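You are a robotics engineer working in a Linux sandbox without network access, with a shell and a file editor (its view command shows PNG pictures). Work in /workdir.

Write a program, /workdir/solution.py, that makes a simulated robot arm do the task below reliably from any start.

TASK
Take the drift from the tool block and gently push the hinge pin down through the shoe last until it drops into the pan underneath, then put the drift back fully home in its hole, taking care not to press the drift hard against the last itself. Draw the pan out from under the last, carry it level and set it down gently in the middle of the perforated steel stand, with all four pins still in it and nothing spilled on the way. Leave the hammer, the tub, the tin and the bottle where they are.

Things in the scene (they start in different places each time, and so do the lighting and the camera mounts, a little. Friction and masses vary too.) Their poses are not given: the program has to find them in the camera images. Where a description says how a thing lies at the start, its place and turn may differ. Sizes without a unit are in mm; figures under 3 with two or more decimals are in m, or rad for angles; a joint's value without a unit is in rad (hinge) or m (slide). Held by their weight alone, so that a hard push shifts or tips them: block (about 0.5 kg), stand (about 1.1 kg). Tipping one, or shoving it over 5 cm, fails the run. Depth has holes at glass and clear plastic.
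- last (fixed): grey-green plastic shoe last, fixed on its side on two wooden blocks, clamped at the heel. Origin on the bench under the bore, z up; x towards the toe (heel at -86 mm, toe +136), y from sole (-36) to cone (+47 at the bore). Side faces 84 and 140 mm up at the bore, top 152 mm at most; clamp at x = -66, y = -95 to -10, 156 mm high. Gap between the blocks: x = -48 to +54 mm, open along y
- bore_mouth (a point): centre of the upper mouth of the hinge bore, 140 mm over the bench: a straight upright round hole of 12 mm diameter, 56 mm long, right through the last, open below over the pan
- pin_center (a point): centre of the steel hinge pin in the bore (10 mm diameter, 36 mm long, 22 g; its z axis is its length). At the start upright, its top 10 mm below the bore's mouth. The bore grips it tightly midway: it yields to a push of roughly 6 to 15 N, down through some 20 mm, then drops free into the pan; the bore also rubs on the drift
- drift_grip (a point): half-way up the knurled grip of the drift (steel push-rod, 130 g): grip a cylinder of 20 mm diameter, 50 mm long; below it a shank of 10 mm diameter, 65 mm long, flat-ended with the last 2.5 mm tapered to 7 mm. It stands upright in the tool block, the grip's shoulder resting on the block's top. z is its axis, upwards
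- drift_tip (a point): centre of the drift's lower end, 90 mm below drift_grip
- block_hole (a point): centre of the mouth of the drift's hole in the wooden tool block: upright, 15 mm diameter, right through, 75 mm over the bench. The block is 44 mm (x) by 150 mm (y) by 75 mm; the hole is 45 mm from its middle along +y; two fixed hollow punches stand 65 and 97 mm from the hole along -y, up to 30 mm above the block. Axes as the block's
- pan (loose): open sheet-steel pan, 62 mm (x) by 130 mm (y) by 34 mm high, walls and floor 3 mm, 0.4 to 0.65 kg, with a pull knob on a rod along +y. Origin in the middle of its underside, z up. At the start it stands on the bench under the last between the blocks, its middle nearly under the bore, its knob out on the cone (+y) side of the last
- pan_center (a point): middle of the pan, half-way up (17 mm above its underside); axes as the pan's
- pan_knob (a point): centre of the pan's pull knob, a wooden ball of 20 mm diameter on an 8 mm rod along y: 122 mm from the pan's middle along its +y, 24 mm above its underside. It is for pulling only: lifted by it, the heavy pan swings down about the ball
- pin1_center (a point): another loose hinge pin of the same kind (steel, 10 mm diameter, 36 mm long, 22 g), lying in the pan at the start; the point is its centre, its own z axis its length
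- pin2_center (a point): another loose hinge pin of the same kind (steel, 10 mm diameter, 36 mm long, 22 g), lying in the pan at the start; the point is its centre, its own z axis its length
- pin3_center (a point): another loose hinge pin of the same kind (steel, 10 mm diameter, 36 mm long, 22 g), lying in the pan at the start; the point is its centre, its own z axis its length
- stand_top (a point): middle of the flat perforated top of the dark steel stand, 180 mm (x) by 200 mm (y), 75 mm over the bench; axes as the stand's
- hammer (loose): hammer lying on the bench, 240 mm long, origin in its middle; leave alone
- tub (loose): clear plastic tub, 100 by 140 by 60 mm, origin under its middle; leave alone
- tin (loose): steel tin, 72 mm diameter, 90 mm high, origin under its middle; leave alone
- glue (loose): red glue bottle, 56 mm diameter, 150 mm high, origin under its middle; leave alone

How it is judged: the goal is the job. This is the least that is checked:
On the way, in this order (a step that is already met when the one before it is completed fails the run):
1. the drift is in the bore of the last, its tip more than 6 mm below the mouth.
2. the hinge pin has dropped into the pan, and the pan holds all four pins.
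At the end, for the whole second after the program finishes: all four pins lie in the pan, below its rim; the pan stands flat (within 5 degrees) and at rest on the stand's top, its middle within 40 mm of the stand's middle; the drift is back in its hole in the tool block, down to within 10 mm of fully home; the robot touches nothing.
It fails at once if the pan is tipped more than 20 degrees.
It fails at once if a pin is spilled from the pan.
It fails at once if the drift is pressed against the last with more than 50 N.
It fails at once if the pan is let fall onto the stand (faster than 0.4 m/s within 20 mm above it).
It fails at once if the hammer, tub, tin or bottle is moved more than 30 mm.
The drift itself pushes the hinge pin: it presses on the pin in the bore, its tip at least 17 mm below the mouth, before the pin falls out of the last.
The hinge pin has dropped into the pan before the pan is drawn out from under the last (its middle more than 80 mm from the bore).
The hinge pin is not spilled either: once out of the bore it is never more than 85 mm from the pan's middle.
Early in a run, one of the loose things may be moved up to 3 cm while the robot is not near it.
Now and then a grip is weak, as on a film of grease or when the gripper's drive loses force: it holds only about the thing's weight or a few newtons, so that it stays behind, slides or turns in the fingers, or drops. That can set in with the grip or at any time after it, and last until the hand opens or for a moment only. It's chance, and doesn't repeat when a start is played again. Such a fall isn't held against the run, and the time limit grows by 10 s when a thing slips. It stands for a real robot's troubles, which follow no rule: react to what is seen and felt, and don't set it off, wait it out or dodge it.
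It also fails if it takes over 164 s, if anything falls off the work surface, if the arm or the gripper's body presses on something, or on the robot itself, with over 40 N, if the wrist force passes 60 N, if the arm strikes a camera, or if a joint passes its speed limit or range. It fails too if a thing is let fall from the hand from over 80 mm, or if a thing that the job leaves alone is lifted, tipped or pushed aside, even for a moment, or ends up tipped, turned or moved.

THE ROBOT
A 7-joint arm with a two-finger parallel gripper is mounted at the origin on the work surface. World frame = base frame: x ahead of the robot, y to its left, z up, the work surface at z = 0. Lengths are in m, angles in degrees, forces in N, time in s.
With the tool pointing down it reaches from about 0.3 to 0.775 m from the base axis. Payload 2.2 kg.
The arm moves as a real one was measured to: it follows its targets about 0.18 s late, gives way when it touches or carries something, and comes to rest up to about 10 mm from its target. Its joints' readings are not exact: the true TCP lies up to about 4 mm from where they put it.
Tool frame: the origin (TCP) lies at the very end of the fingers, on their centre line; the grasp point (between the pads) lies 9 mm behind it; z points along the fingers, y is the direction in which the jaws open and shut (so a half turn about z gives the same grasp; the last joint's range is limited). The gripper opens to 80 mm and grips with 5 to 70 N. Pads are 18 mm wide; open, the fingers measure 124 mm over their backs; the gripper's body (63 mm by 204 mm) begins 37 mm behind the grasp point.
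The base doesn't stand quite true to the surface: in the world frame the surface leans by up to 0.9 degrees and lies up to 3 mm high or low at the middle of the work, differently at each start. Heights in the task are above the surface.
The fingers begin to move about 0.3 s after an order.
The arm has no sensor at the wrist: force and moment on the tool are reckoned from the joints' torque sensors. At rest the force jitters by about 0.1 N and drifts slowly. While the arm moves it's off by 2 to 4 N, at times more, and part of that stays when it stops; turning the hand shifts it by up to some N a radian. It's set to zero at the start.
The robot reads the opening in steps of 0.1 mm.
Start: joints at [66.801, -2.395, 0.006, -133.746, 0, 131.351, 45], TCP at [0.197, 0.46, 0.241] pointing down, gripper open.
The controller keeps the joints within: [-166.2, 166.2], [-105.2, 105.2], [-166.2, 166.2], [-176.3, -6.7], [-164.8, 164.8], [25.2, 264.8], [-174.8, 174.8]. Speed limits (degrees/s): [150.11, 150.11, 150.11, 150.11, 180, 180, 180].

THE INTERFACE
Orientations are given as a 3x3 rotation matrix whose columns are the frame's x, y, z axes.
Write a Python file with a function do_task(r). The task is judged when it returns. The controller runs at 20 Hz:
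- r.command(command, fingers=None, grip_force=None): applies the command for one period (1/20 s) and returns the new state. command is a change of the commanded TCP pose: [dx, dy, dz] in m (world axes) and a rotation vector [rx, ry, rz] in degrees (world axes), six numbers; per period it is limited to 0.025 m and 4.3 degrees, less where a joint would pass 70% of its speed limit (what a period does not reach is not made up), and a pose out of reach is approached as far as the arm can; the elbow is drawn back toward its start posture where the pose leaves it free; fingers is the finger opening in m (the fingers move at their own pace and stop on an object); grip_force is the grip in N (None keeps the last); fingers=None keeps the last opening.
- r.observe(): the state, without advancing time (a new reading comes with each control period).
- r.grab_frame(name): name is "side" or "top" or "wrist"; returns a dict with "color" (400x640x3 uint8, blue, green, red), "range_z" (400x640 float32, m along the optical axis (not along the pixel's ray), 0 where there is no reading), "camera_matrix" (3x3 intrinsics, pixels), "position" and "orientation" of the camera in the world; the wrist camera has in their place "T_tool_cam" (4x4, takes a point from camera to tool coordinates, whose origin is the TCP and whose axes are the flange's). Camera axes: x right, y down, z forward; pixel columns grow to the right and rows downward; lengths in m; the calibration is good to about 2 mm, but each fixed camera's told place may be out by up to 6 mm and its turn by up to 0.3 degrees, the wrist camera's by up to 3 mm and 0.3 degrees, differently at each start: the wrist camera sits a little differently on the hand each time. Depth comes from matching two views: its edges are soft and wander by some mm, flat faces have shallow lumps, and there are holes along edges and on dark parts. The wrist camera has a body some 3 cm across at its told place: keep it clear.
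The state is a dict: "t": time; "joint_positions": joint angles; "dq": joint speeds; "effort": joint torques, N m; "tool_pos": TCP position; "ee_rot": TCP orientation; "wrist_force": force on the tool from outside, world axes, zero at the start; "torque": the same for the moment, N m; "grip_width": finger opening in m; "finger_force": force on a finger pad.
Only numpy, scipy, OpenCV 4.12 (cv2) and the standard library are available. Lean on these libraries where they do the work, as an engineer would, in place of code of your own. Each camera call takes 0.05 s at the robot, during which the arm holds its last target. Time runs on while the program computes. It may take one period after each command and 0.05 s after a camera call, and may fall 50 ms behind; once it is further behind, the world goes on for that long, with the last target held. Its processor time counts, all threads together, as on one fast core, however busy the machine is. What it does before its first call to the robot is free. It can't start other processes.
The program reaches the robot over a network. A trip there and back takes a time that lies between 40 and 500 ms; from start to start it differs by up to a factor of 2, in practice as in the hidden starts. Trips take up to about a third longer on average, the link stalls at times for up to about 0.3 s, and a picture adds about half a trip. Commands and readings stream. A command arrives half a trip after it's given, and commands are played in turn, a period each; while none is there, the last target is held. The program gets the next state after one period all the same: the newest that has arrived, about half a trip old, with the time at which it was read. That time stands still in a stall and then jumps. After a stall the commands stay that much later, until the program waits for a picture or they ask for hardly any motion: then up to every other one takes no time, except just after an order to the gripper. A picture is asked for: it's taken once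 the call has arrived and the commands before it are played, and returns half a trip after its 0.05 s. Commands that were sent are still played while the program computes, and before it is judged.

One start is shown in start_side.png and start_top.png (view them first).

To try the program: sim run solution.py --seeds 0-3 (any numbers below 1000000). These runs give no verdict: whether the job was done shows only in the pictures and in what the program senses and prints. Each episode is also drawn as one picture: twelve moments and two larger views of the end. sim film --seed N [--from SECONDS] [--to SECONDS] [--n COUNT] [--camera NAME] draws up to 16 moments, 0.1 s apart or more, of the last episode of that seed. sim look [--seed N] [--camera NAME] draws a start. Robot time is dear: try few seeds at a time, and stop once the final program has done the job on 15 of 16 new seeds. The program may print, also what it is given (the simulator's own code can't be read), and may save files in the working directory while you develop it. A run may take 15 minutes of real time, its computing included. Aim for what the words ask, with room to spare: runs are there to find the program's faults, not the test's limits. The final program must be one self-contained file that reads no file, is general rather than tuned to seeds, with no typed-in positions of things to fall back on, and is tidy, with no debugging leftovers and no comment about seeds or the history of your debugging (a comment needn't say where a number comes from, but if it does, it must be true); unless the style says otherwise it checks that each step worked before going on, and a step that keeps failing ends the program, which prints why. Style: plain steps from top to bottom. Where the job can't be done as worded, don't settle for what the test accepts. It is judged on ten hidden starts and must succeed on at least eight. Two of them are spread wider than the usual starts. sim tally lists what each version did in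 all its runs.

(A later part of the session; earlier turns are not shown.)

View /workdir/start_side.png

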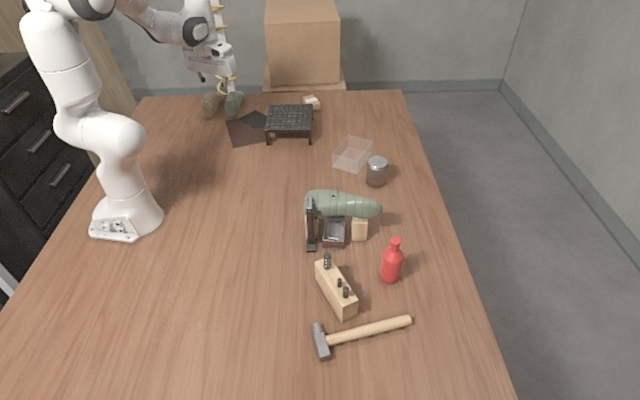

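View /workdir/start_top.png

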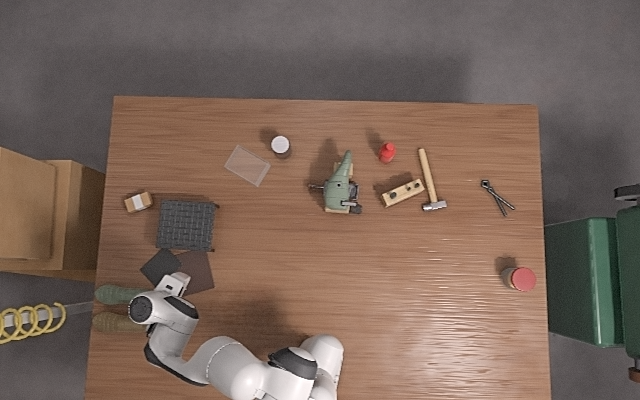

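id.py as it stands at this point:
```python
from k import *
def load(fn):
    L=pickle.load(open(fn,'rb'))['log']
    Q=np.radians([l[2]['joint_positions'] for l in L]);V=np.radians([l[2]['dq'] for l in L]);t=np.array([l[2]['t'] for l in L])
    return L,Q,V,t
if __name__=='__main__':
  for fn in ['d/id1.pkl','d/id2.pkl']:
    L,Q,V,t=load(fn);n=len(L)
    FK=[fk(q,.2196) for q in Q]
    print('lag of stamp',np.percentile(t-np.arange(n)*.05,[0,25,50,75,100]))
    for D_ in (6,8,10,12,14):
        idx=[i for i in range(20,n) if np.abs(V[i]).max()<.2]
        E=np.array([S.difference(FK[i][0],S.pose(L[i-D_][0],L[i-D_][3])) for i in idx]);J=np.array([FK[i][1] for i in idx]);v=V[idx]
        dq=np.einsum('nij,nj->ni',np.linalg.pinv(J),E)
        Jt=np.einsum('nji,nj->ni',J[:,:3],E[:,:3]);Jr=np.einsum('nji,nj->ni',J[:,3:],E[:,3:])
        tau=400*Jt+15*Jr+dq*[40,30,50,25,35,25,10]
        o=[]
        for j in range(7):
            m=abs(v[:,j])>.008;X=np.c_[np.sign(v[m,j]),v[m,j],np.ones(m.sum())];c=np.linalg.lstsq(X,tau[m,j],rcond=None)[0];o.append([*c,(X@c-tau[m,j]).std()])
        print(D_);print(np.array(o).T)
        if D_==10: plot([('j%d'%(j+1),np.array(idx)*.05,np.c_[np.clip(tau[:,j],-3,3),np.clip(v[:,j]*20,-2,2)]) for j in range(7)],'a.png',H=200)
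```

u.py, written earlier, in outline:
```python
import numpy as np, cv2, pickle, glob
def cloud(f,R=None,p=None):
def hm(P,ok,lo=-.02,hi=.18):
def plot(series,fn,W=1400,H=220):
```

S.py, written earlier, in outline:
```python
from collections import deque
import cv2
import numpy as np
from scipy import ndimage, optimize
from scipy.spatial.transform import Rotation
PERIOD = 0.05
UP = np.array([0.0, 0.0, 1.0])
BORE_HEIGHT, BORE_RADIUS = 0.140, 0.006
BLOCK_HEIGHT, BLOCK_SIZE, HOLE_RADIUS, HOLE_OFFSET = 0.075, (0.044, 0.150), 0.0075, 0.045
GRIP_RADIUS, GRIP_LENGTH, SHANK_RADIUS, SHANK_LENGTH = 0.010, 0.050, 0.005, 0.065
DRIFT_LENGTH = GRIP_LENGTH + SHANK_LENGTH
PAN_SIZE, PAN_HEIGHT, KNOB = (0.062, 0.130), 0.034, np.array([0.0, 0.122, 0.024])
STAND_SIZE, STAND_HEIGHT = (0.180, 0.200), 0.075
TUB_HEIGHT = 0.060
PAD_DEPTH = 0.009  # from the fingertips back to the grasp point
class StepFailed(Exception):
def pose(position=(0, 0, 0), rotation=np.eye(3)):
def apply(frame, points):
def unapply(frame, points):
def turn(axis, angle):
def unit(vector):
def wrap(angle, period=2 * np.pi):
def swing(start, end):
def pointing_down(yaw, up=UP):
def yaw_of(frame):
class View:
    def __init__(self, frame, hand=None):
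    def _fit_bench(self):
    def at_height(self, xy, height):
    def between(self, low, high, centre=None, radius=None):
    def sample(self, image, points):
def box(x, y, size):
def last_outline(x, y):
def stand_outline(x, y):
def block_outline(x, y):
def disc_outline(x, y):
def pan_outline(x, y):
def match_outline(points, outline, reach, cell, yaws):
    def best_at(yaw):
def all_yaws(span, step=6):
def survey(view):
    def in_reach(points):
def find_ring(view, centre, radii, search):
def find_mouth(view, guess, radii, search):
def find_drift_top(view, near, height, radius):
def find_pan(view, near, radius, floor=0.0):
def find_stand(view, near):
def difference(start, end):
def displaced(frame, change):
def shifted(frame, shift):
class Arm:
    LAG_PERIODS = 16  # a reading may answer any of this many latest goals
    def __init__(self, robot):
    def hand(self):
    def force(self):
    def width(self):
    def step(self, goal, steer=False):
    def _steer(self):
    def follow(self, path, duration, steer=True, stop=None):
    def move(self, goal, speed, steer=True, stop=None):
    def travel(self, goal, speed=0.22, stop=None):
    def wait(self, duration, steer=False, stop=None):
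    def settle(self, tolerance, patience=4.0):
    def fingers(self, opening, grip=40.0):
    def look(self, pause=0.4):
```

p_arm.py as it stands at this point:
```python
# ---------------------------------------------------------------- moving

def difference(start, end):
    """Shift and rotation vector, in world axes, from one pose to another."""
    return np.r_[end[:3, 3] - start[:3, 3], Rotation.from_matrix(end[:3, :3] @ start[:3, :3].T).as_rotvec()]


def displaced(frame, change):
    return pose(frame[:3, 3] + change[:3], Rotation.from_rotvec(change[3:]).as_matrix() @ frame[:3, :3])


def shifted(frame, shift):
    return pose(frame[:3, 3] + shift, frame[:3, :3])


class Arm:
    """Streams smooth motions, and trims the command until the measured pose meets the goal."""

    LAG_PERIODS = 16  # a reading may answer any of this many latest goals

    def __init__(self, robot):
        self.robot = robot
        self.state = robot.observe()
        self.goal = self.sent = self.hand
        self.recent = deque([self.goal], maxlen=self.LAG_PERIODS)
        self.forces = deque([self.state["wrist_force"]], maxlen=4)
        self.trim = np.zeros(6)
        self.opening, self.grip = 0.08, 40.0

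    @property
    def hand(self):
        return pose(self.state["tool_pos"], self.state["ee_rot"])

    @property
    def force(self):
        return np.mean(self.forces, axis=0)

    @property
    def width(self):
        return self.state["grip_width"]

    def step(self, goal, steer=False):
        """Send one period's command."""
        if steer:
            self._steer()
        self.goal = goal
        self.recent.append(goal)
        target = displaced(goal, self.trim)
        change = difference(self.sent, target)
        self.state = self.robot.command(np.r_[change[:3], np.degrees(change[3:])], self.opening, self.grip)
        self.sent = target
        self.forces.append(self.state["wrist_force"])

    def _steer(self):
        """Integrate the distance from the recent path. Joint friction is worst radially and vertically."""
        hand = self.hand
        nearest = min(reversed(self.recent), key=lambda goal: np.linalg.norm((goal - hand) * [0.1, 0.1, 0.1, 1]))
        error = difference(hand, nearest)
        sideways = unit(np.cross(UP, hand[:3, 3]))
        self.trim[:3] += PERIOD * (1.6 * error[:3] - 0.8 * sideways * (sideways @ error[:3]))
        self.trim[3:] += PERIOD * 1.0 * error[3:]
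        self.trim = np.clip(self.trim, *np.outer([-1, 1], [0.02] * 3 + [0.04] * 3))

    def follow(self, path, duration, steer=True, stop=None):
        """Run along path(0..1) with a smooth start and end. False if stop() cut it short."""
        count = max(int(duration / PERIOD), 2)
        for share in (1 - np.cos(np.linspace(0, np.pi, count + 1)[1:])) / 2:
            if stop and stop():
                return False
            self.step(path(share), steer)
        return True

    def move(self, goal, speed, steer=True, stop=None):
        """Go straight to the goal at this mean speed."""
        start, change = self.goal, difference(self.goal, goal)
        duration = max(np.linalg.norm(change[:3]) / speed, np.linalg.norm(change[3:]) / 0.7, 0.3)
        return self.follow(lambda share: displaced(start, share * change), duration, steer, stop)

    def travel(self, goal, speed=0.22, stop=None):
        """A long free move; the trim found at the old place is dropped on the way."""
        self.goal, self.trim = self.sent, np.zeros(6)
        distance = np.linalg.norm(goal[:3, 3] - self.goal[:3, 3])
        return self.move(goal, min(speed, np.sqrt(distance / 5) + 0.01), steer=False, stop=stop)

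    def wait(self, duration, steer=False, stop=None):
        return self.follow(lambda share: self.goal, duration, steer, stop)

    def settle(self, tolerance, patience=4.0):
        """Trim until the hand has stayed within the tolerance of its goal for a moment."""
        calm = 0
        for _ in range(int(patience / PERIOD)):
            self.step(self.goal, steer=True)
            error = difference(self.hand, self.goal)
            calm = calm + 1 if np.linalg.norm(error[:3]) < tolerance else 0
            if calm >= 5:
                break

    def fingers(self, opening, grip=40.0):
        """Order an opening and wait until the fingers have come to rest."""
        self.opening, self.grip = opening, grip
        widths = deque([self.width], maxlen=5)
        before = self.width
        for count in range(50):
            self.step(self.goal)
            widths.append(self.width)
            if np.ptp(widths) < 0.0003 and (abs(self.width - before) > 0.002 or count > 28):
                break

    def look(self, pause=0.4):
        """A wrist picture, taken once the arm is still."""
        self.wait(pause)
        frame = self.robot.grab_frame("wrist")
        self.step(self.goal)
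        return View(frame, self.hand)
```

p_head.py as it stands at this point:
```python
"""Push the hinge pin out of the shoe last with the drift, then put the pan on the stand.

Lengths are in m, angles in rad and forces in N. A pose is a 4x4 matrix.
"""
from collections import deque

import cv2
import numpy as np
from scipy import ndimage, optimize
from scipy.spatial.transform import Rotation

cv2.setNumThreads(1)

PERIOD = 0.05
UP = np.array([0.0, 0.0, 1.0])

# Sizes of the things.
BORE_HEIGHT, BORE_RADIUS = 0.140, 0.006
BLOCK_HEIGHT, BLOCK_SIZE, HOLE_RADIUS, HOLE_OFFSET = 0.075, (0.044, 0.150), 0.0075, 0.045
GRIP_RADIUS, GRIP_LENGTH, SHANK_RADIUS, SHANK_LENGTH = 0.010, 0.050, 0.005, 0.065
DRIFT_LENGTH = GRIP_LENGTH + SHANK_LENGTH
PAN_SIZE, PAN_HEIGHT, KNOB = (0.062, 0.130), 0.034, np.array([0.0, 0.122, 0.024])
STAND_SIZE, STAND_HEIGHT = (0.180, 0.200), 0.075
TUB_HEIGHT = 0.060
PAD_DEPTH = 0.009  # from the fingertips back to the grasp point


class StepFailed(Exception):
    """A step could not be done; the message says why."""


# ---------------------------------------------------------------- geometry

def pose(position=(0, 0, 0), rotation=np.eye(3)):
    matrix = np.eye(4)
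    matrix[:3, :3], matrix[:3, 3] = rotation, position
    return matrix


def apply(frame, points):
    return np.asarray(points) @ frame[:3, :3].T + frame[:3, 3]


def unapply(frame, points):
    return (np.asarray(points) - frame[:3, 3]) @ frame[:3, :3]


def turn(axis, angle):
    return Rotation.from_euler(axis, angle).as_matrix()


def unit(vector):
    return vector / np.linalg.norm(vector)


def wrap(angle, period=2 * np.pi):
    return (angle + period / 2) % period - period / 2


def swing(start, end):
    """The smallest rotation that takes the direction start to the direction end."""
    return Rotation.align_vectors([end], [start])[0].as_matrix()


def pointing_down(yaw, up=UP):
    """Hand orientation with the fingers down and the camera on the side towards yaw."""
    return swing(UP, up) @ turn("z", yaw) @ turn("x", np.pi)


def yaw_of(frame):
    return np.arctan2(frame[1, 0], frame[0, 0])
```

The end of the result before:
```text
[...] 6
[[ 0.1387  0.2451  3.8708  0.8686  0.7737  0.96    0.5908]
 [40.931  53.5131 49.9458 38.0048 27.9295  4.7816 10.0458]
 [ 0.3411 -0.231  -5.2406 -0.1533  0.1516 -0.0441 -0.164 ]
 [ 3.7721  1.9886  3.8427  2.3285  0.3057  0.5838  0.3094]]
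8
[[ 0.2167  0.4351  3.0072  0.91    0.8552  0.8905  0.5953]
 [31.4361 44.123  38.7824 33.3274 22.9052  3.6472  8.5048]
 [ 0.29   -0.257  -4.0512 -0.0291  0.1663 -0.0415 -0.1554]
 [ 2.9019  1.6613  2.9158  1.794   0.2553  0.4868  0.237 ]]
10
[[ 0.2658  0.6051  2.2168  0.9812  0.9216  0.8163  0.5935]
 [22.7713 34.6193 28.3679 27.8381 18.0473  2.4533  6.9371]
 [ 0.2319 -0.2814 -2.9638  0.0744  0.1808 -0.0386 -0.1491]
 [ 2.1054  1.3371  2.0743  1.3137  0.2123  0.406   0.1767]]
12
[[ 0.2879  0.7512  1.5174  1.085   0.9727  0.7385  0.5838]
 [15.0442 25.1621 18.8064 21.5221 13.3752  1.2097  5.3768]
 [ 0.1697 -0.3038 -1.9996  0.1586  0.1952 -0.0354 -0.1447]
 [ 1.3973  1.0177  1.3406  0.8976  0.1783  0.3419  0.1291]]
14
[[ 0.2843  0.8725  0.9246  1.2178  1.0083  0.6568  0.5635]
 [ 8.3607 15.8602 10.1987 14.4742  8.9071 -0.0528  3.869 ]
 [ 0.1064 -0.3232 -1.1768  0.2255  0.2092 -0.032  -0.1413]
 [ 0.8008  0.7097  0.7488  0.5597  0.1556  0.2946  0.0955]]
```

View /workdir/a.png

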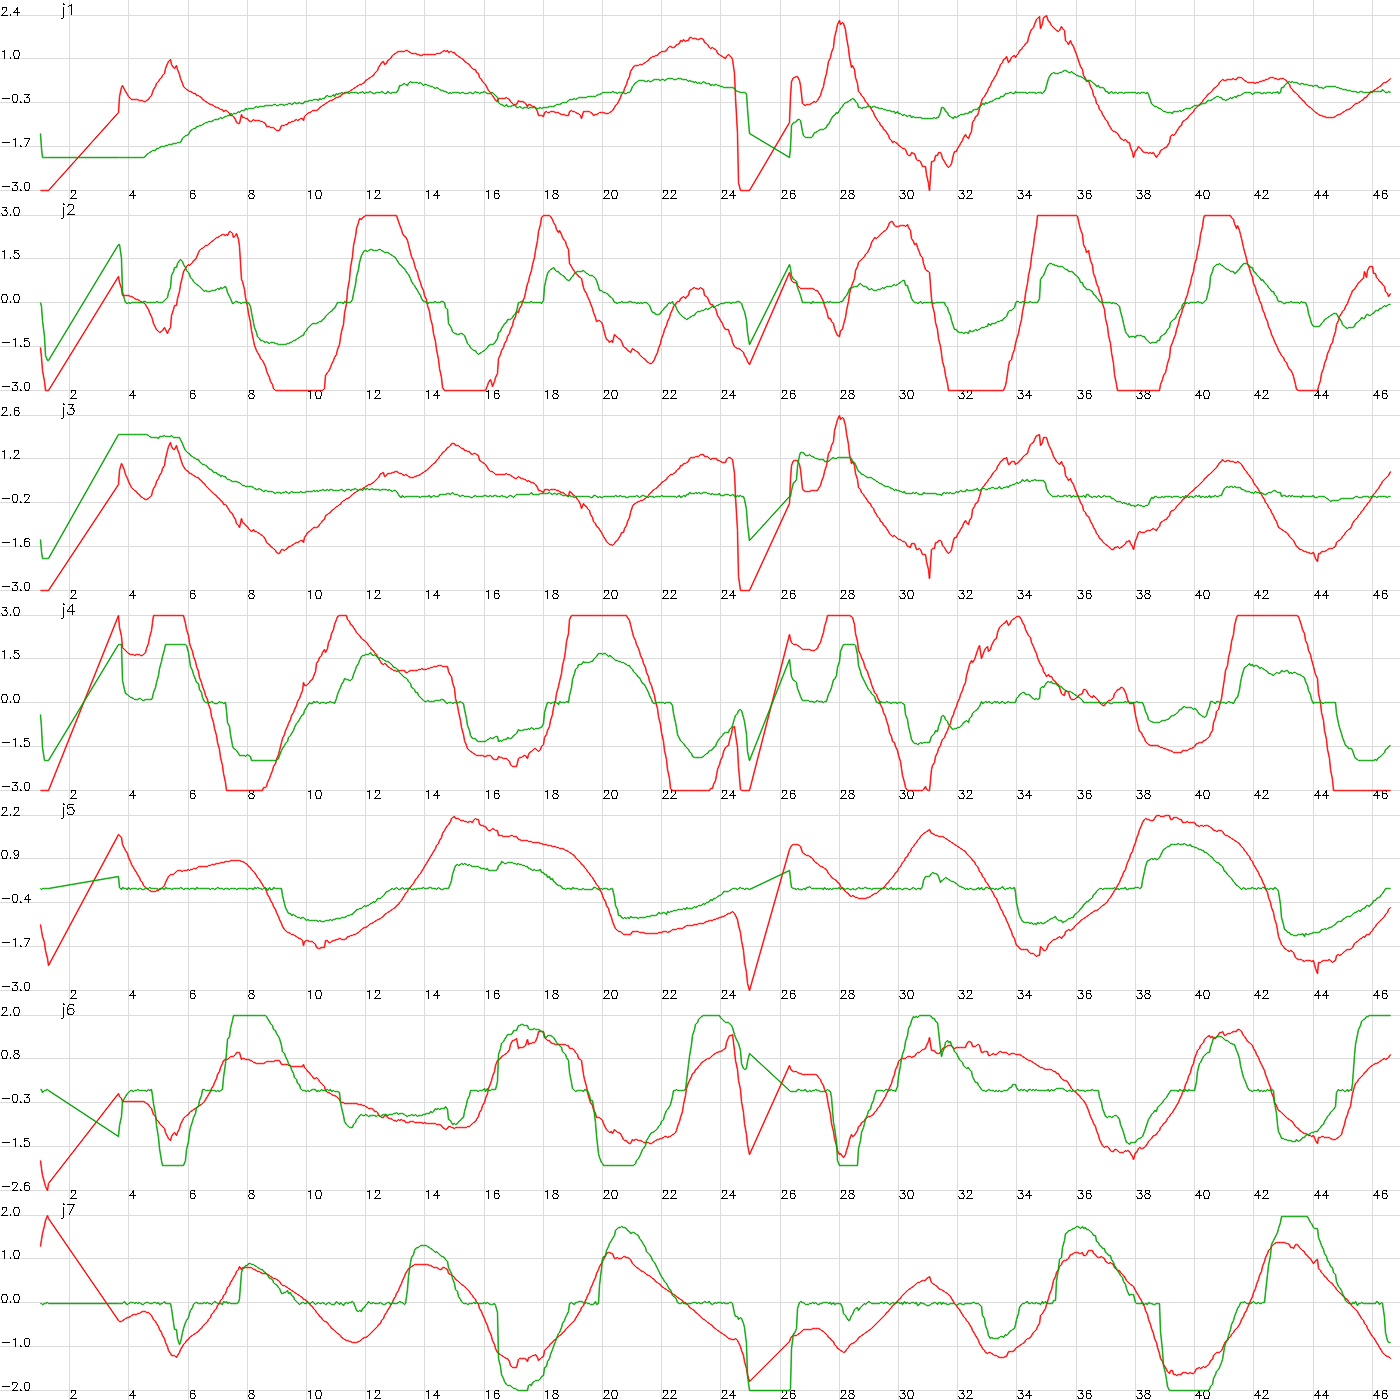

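```bash
cd /workdir; cat > id2.py <<'E'
from id import *
from scipy.optimize import least_squares
data=[]
for fn in ['d/id1.pkl','d/id2.pkl']:
    L,Q,V,t=load(fn);n=len(L);FK=[fk(q,.2196) for q in Q]
    idx=[i for i in range(25,n) if np.abs(V[max(0,i-20):i+1]).max()<.25 and t[i]>t[i-1]]
    E=np.array([[S.difference(FK[i][0],S.pose(L[i-D][0],L[i-D][3])) for D in range(4,24)] for i in idx])
    st=(t-np.arange(n)*.05)[idx]; st=(np.median(st)-st)/.05
    J=np.array([FK[i][1] for i in idx]); data.append((E,J,np.linalg.pinv(J),V[idx],st,np.array(idx)))
def res(x,full=False):
    out=[];R=[]
    for k,(E,J,Ji,v,st,idx) in enumerate(data):
        lag=np.clip(np.interp(idx,np.linspace(idx[0],idx[-1],5),x[5*k:5*k+5])+st-4,0,18.99);i0=lag.astype(int);a=(lag-i0)[:,None];r=np.arange(len(E))
        e=E[r,i0]*(1-a)+E[r,i0+1]*a
        dq=np.einsum('nij,nj->ni',Ji,e)
        tau=400*np.einsum('nji,nj->ni',J[:,:3],e[:,:3])+x[10]*np.einsum('nji,nj->ni',J[:,3:],e[:,3:])+dq*x[11]*np.array([40,30,50,25,35,25,10])
        o=[]
        for j in range(7):
            m=abs(v[:,j])>.008;X=np.c_[np.sign(v[m,j]),v[m,j],np.ones(m.sum())];c=np.linalg.lstsq(X,tau[m,j],rcond=None)[0];rr=X@c-tau[m,j];o.append([*c,rr.std()]);out.append(rr*(1 if j not in(0,2) else .4))
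        if full: print(np.array(o).T)
        R.append(tau)
    return R if full else np.concatenate(out)
s=least_squares(res,[13]*5+[16]*5+[15,1],loss='soft_l1',f_scale=.1);print(s.x);R=res(s.x,True)
plot([('j%d'%(j+1),data[0][5]*.05,np.c_[np.clip(R[0][:,j],-3,3),np.clip(data[0][3][:,j]*20,-2,2)]) for j in range(7)],'a.png',H=200)
E
python3 id2.py
```

View /workdir/a.png

```text
[12.8303 12.5034 13.0606 12.7112 13.384  16.3144 15.7645 16.4476 17.8274 18.5554 11.9346  1.2008]
[[ 0.2247  1.0706  0.2226  1.5793  1.2101  0.562   0.5291]
 [ 3.8743  3.2525 -0.6265  3.841   0.1637 -1.2944  1.0705]
 [ 0.0366 -0.3157 -0.3107  0.3141  0.2563 -0.0607 -0.1339]
 [ 0.2878  0.1513  0.3531  0.1708  0.0939  0.1913  0.0391]]
[[ 0.259   1.0431  0.2412  1.5762  1.2082  0.5626  0.532 ]
 [ 2.9347  4.0091 -0.9771  3.5883  0.2327 -1.4472  1.0838]
 [ 0.0396 -0.3372 -0.336   0.3105  0.2546 -0.056  -0.1364]
 [ 0.3097  0.1487  0.3543  0.208   0.0902  0.1939  0.0397]]
```

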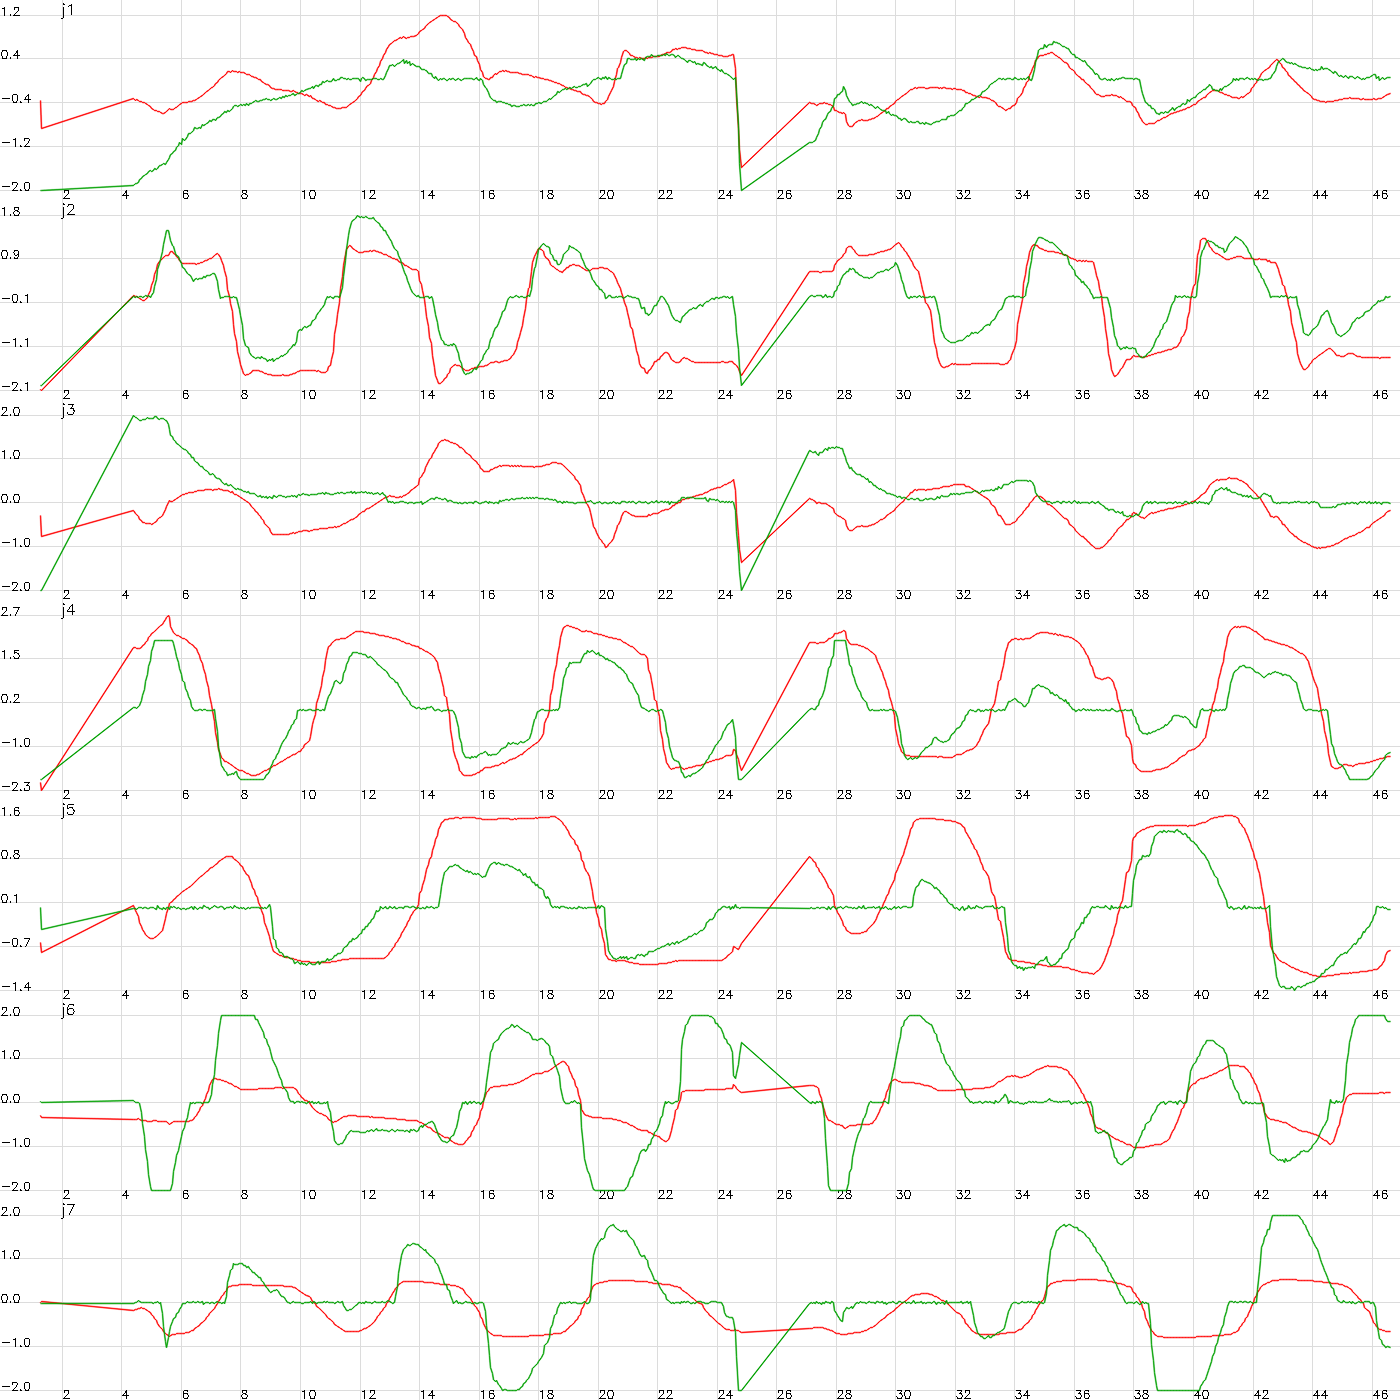

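```bash
cd /workdir; python3 - <<'E'
s=open('id2.py').read()
s=s.replace("        tau=400*","        zz=ZZ[k]*x[12];J=J.copy();J[:,:3]-=np.cross(J[:,3:],zz[:,:,None],axis=1);e=e.copy();e[:,:3]-=np.cross(e[:,3:],zz)\n        tau=400*")
s=s.replace("data=[]","data=[];ZZ=[]").replace("    J=np.array([FK","    ZZ.append(np.array([FK[i][0][:3,2] for i in idx]))\n    J=np.array([FK").replace("[15,1]","[15,1,.1]")
open('id2.py','w').write(s)
E
python3 id2.py
```

View /workdir/a.png

```text
[12.9962 12.8476 13.0674 13.2026 13.3308 16.458  16.1133 16.393  18.1947 18.5578 13.0363  0.7592  0.1188]
[[ 0.5751  1.0422  0.1537  1.0913  0.8117  0.3286  0.4392]
 [-0.7876  2.8646 -0.6862  2.0294 -0.6918  0.0167  0.3615]
 [ 0.0485 -0.2879 -0.3104  0.262   0.1651 -0.0244 -0.1056]
 [ 0.2912  0.124   0.1897  0.0603  0.0577  0.048   0.0282]]
[[ 0.5985  1.0197  0.1858  1.0877  0.8131  0.34    0.4411]
 [-1.0686  3.6841 -1.2134  1.8546 -0.6193 -0.1826  0.4027]
 [ 0.0641 -0.3076 -0.3311  0.2636  0.163  -0.0197 -0.107 ]
 [ 0.3075  0.1176  0.199   0.083   0.0564  0.0537  0.0278]]
```

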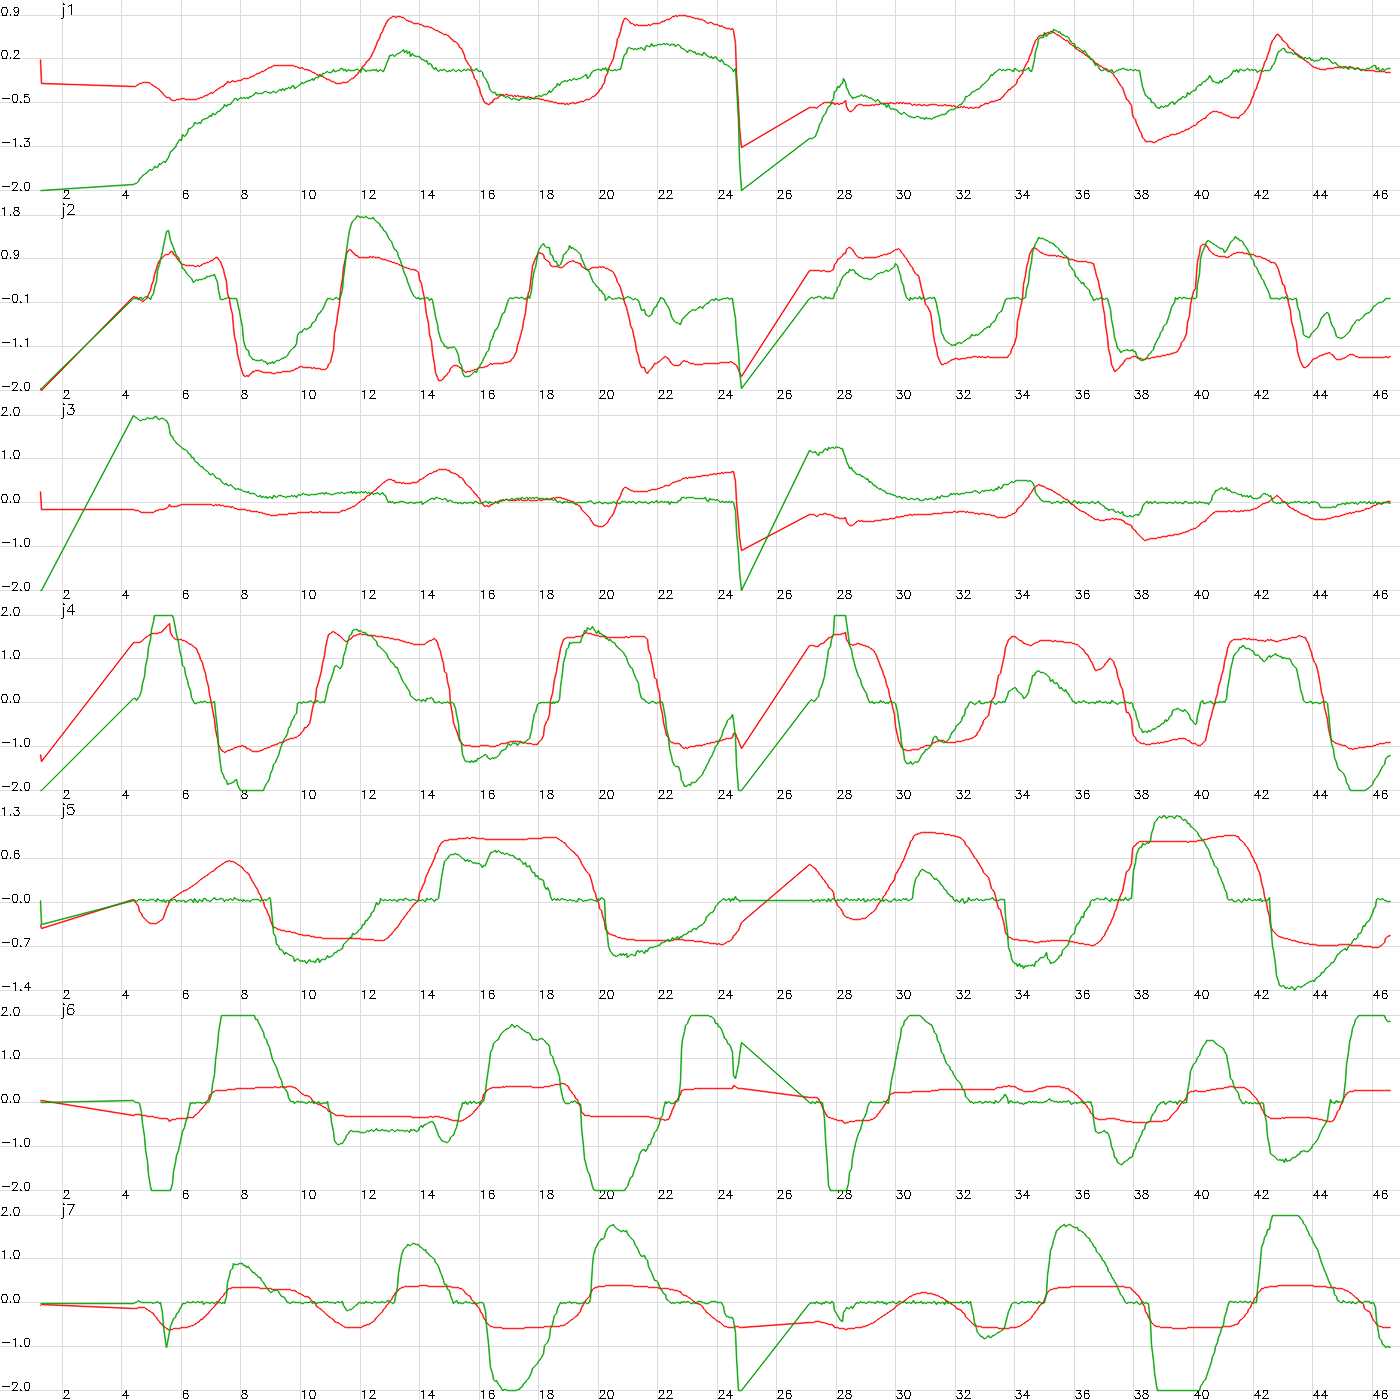

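```bash
cd /workdir; cat > t3.py <<'E'
from u import *
import S
from scipy import optimize
d=pickle.load(open('d/drop3.pkl','rb'));o=[]
for f in d['fr'][3:-1]:
    v=S.View(f,S.pose(f['s']['tool_pos'],f['s']['ee_rot']));P=S.unapply(v.hand,v.points)
    P=P[(abs(P[:,0])<.03)&(abs(P[:,1])<.03)&(P[:,2]<.11)]
    im=np.zeros((750,270,3),'u1');Q=P[abs(P[:,1]+.001)<.004]
    im[((Q[:,2]+.04)*5000).astype(int).clip(0,749),(65+Q[:,0]*4000).astype(int).clip(0,130)]=255
    Q=P[P[:,0]>-.006];im[((Q[:,2]+.04)*5000).astype(int).clip(0,749),(200+Q[:,1]*4000).astype(int).clip(135,269)]=255;o.append(im)
    Q=P[(np.hypot(P[:,0]+.003,P[:,1])<.011)&(P[:,2]>.025)&(P[:,2]<.074)]
    if len(Q)>50:
        r=optimize.least_squares(lambda x:np.hypot(Q[:,0]-x[0]-x[2]*(Q[:,2]-.08),Q[:,1]-x[1]-x[3]*(Q[:,2]-.08))-.005,[-.005,0,0,0],loss='cauchy',f_scale=.0005);print(len(Q),r.x*1e3,r.fun.std())
cv2.imwrite('a.png',np.hstack(o))
E
python3 t3.py
```

View /workdir/a.png

```text
639 [ -3.0182  -1.4344  -1.675  -25.3469] 0.00031587422407872834
705 [-2.7378 -0.8665  6.5982 -9.8452] 0.000325127424539359
743 [ -2.6516  -1.2961   8.4248 -20.6044] 0.0003305555863136547
1532 [  9.278    3.576  293.8577  85.2845] 0.0025584114301289047
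622 [ -9.1556  -1.0414 -57.4489 -28.7111] 0.0002866367721253224
631 [ -9.3549  -0.2365 -64.5405  -5.253 ] 0.00031067016543226617
```

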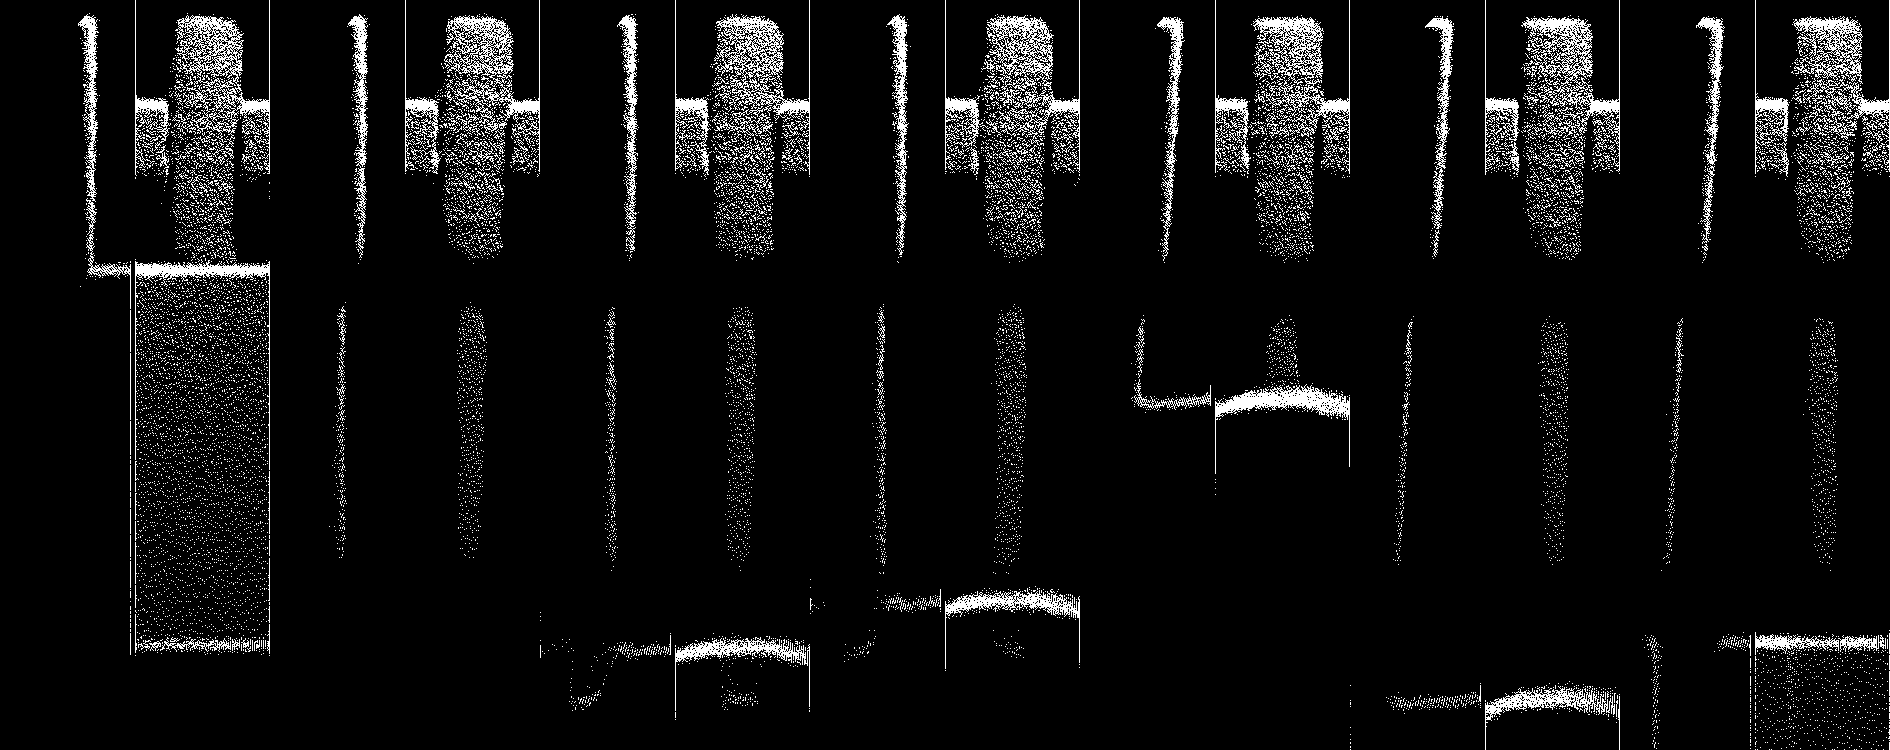

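```bash
cd /workdir; cat > p_arm.py <<'E'
# ---------------------------------------------------------------- moving

# Modified Denavit-Hartenberg parameters (a, d, alpha) of the arm, and the flange-to-TCP length.
LINKS = np.c_[[0, 0, 0, 0.0825, -0.0825, 0, 0.088], [0.333, 0, 0.316, 0, 0.384, 0, 0.107],
              np.radians([0, -90, 90, 90, -90, 90, 90])]
TOOL_LENGTH = 0.1126
# The arm's give and dry friction, from a fit to slow test motions.
FLANGE_STIFFNESS = np.diag([400.0] * 3 + [13.0] * 3)
JOINT_STIFFNESS = np.diag([30.0, 23, 38, 19, 27, 19, 7.6])
JOINT_FRICTION = np.array([0.4, 1.0, 0.3, 1.05, 0.7, 0.32, 0.42])
JOINT_BIAS = np.array([0.05, -0.3, -0.15, 0.26, 0.165, -0.02, -0.105])
JOINT_REVERSAL = np.array([4, 3, 4, 3, 20, 4, 20]) * 1e-4  # travel over which the friction feed-forward builds up
LAG = 0.85  # by this long after a command, the readings have begun to show it


def jacobians(joints):
    """Jacobians of the flange and of the TCP."""
    frame, axes, origins = np.eye(4), [], []
    for (a, d, alpha), angle in zip(LINKS, joints):
        ca, sa, c, s = np.cos(alpha), np.sin(alpha), np.cos(angle), np.sin(angle)
        frame = frame @ [[c, -s, 0, a], [s * ca, c * ca, -sa, -sa * d], [s * sa, c * sa, ca, ca * d], [0, 0, 0, 1]]
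        axes.append(frame[:3, 2])
        origins.append(frame[:3, 3])
    return [np.c_[np.cross(axes, origins[-1] + length * axes[-1] - origins), axes].T for length in (0, TOOL_LENGTH)]


def difference(start, end):
    """Shift and rotation vector, in world axes, from one pose to another."""
    return np.r_[end[:3, 3] - start[:3, 3], Rotation.from_matrix(end[:3, :3] @ start[:3, :3].T).as_rotvec()]


def displaced(frame, change):
    return pose(frame[:3, 3] + change[:3], Rotation.from_rotvec(change[3:]).as_matrix() @ frame[:3, :3])


def shifted(frame, shift):
    return pose(frame[:3, 3] + shift, frame[:3, :3])


class Arm:
    """Streams smooth motions, leading the soft arm by what its friction and its load will cost."""

    def __init__(self, robot):
        self.robot = robot
        self.state = robot.observe()
        self.goal = self.aim = self.sent = self.hand
        self.trim = np.zeros(3)      # remaining position error, measured by settle()
        self.sliding = np.zeros(7)   # direction in which each joint last moved
        self.load = self.borne = 0.0  # weight in the hand, and how much of it is fed forward so far
        self.opening, self.grip = 0.08, 40.0
        self.forces = deque([self.state["wrist_force"]], maxlen=4)

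    @property
    def hand(self):
        return pose(self.state["tool_pos"], self.state["ee_rot"])

    @property
    def force(self):
        return np.mean(self.forces, axis=0)

    @property
    def width(self):
        return self.state["grip_width"]

    def step(self, goal):
        """Send one period's command."""
        aim = shifted(goal, self.trim)
        flange, tcp = jacobians(np.radians(self.state["joint_positions"]))
        motion = np.linalg.pinv(tcp) @ difference(self.aim, aim)
        self.sliding = np.clip(self.sliding + np.clip(motion / JOINT_REVERSAL, -0.7, 0.7), -1, 1)
        self.borne += np.clip(self.load - self.borne, -0.4, 0.4)
        torque = JOINT_FRICTION * self.sliding + JOINT_BIAS + tcp[2] * self.borne
        stiffness = flange.T @ FLANGE_STIFFNESS @ flange + JOINT_STIFFNESS
        target = displaced(aim, tcp @ np.linalg.solve(stiffness, torque))
        change = difference(self.sent, target)
        change /= max(1, np.linalg.norm(change[:3]) / 0.024, np.linalg.norm(change[3:]) / 0.07)
        self.state = self.robot.command(np.r_[change[:3], np.degrees(change[3:])], self.opening, self.grip)
        self.goal, self.aim, self.sent = goal, aim, displaced(self.sent, change)
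        self.forces.append(self.state["wrist_force"])

    def follow(self, path, duration, stop=None):
        """Run along path(0..1) with a smooth start and end. False if stop() cut it short."""
        speeds = signal.windows.tukey(max(int(duration / PERIOD), 4) + 2, min(1.0, 1.6 / duration))[1:-1]
        for share in np.cumsum(speeds) / speeds.sum():
            if stop and stop():
                return False
            self.step(path(share))
        return True

    def move(self, goal, speed=0.25, stop=None):
        """Go straight to the goal at no more than this mean speed."""
        start, change = self.goal, difference(self.goal, goal)
        distance, angle = np.linalg.norm(change[:3]), np.linalg.norm(change[3:])
        duration = max(distance / speed, np.sqrt(distance / 0.2), angle / 0.7, 0.25)
        if distance > 0.15:
            self.trim = np.zeros(3)
        return self.follow(lambda share: displaced(start, share * change), duration, stop)

    def wait(self, duration):
        for _ in range(round(duration / PERIOD)):
            self.step(self.goal)

    def rest(self):
        """Wait until the readings show that the last motion is over."""
        self.wait(LAG - 3 * PERIOD)
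        states = deque(maxlen=4)
        for _ in range(20):
            states.append(self.state)
            elapsed = states[-1]["t"] - states[0]["t"]
            if elapsed > 0.12 and np.linalg.norm(states[-1]["tool_pos"] - states[0]["tool_pos"]) < 0.003 * elapsed:
                break
            self.step(self.goal)

    def error(self, point=(0, 0, 0)):
        """How far a point of the hand is from where the goal puts it."""
        return apply(self.goal, point) - apply(self.hand, point)

    def settle(self, tolerance, point=(0, 0, 0), rounds=4):
        """Trim the command until a point of the hand is at its goal; height counts half."""
        self.rest()
        for _ in range(rounds):
            error = self.error(point)
            if np.linalg.norm(error * [1, 1, 0.5]) < tolerance:
                break
            for _ in range(4):
                self.trim = np.clip(self.trim + 0.2 * error, -0.012, 0.012)
                self.step(self.goal)
            self.rest()

    def fingers(self, opening, grip=40.0):
        """Order an opening and wait until the fingers have come to rest."""
        self.opening, self.grip = opening, grip
        before, states = self.width, deque(maxlen=5)
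        for count in range(60):
            self.step(self.goal)
            states.append(self.state)
            still = states[-1]["t"] - states[0]["t"] > 0.15 and abs(self.width - states[0]["grip_width"]) < 0.0003
            if still and (abs(self.width - before) > 0.002 or count > 30):
                break

    def look(self, pause=0.35):
        """A wrist picture, taken after a pause for the arm to come to rest."""
        self.wait(pause)
        frame = self.robot.grab_frame("wrist")
        self.step(self.goal)
        return View(frame, self.hand)


E
sed -i 's/from scipy import ndimage, optimize/from scipy import ndimage, optimize, signal/' p_head.py
cat >> p_see.py <<'E'
def drift_in_hand(view, expected, floor):
    """Pose in the hand of the drift (origin at its tip, z towards its grip), or None if it is not seen.

    Only what is higher over the bench than floor is taken into account.
    """
    points = unapply(view.hand, view.between(floor + 0.004, 1.0))
    points = points[(np.abs(points[:, 1]) < 0.012) & (np.linalg.norm(points, axis=1) < 0.125)]
    near_fingers = (np.abs(points[:, 0]) < 0.012) & (points[:, 2] < 0.002) & (np.abs(points[:, 1]) > 0.006)
    points = points[~near_fingers]
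    points = points[np.random.default_rng(0).random(len(points)) < np.where(points[:, 2] > 0.02, 0.7, 0.1)]
    if len(points) < 100:
        return None
    pivot = pose([0, 0, -PAD_DEPTH], expected[:3, :3])

    def frame(p):
        return pivot @ pose([p[0], p[1], 0], turn("yx", p[2:]))

    def gaps(p):
        """Distances of the points from the surfaces of the grip and of the shank."""
        radius = np.linalg.norm(unapply(frame(p), points)[:, :2], axis=1)
        return radius - GRIP_RADIUS, radius - SHANK_RADIUS

    def residuals(p):
        grip, shank = gaps(p)
        return np.r_[np.where(np.abs(grip) < np.abs(shank), grip, shank), np.full(20, 0.03 * p[3])]

    fits = [optimize.least_squares(residuals, [0, 0, tilt, 0], loss="cauchy", f_scale=0.0007,
                                   x_scale=[1, 1, 15, 15], max_nfev=20) for tilt in (0, -0.15, 0.15)]
    best = min(fits, key=lambda fit: fit.cost).x
    on_grip = np.abs(gaps(best)[0]) < 0.0012
    if on_grip.sum() < 60:
        return None
    # The depth picture rounds off the shoulder, so the grip ends a little beyond its last points.
    shoulder = np.percentile(unapply(frame(best), points[on_grip])[:, 2], 3) - 0.004
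    return frame(best) @ pose([0, 0, shoulder - SHANK_LENGTH])


E
cat > t4.py <<'E'
from u import *
import S,time,sys
d=pickle.load(open(sys.argv[1],'rb'));o=[]
ex=S.pose([0,0,.081],S.turn('x',np.pi))
for f in d['fr'][1:]:
    v=S.View(f,S.pose(f['s']['tool_pos'],f['s']['ee_rot']));t=time.time()
    D=S.drift_in_hand(v,ex,.14 if v.hand[1,3]>-.2 else .075)
    print(f['s']['t'],None if D is None else (D[:3,3]*1e3,np.degrees(D[:2,2])),time.time()-t)
E
cat p_head.py p_see.py p_arm.py > S.py; python3 t4.py d/drop3.pkl
```

```text
5.4833 (array([134.8796,  -2.465 , 125.9494]), array([-52.8181,   0.0091])) 0.0694129467010498
8.4333 None 0.0021696090698242188
18.4833 (array([-2.7062,  0.2759, 76.7742]), array([-0.2421,  0.2129])) 0.05759692192077637
21.675 (array([-2.9399, -1.1811, 76.0598]), array([-0.0671,  1.2249])) 0.06672787666320801
30.925 (array([ 25.2261,   0.9606, 126.461 ]), array([-10.4227,  -0.0984])) 0.08927297592163086
34.475 (array([ 25.4528,   1.3308, 122.4546]), array([-10.6897,  -0.0762])) 0.09880661964416504
41.3583 (array([126.4595,  20.7108,  83.4696]), array([-45.2459,  -7.2603])) 0.12604665756225586
44.4833 (array([ 62.3621,   4.9721, 164.5897]), array([-17.965 ,  -1.4408])) 0.08037948608398438
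52.9167 None 0.06618452072143555
58.55 None 0.0019953250885009766
```

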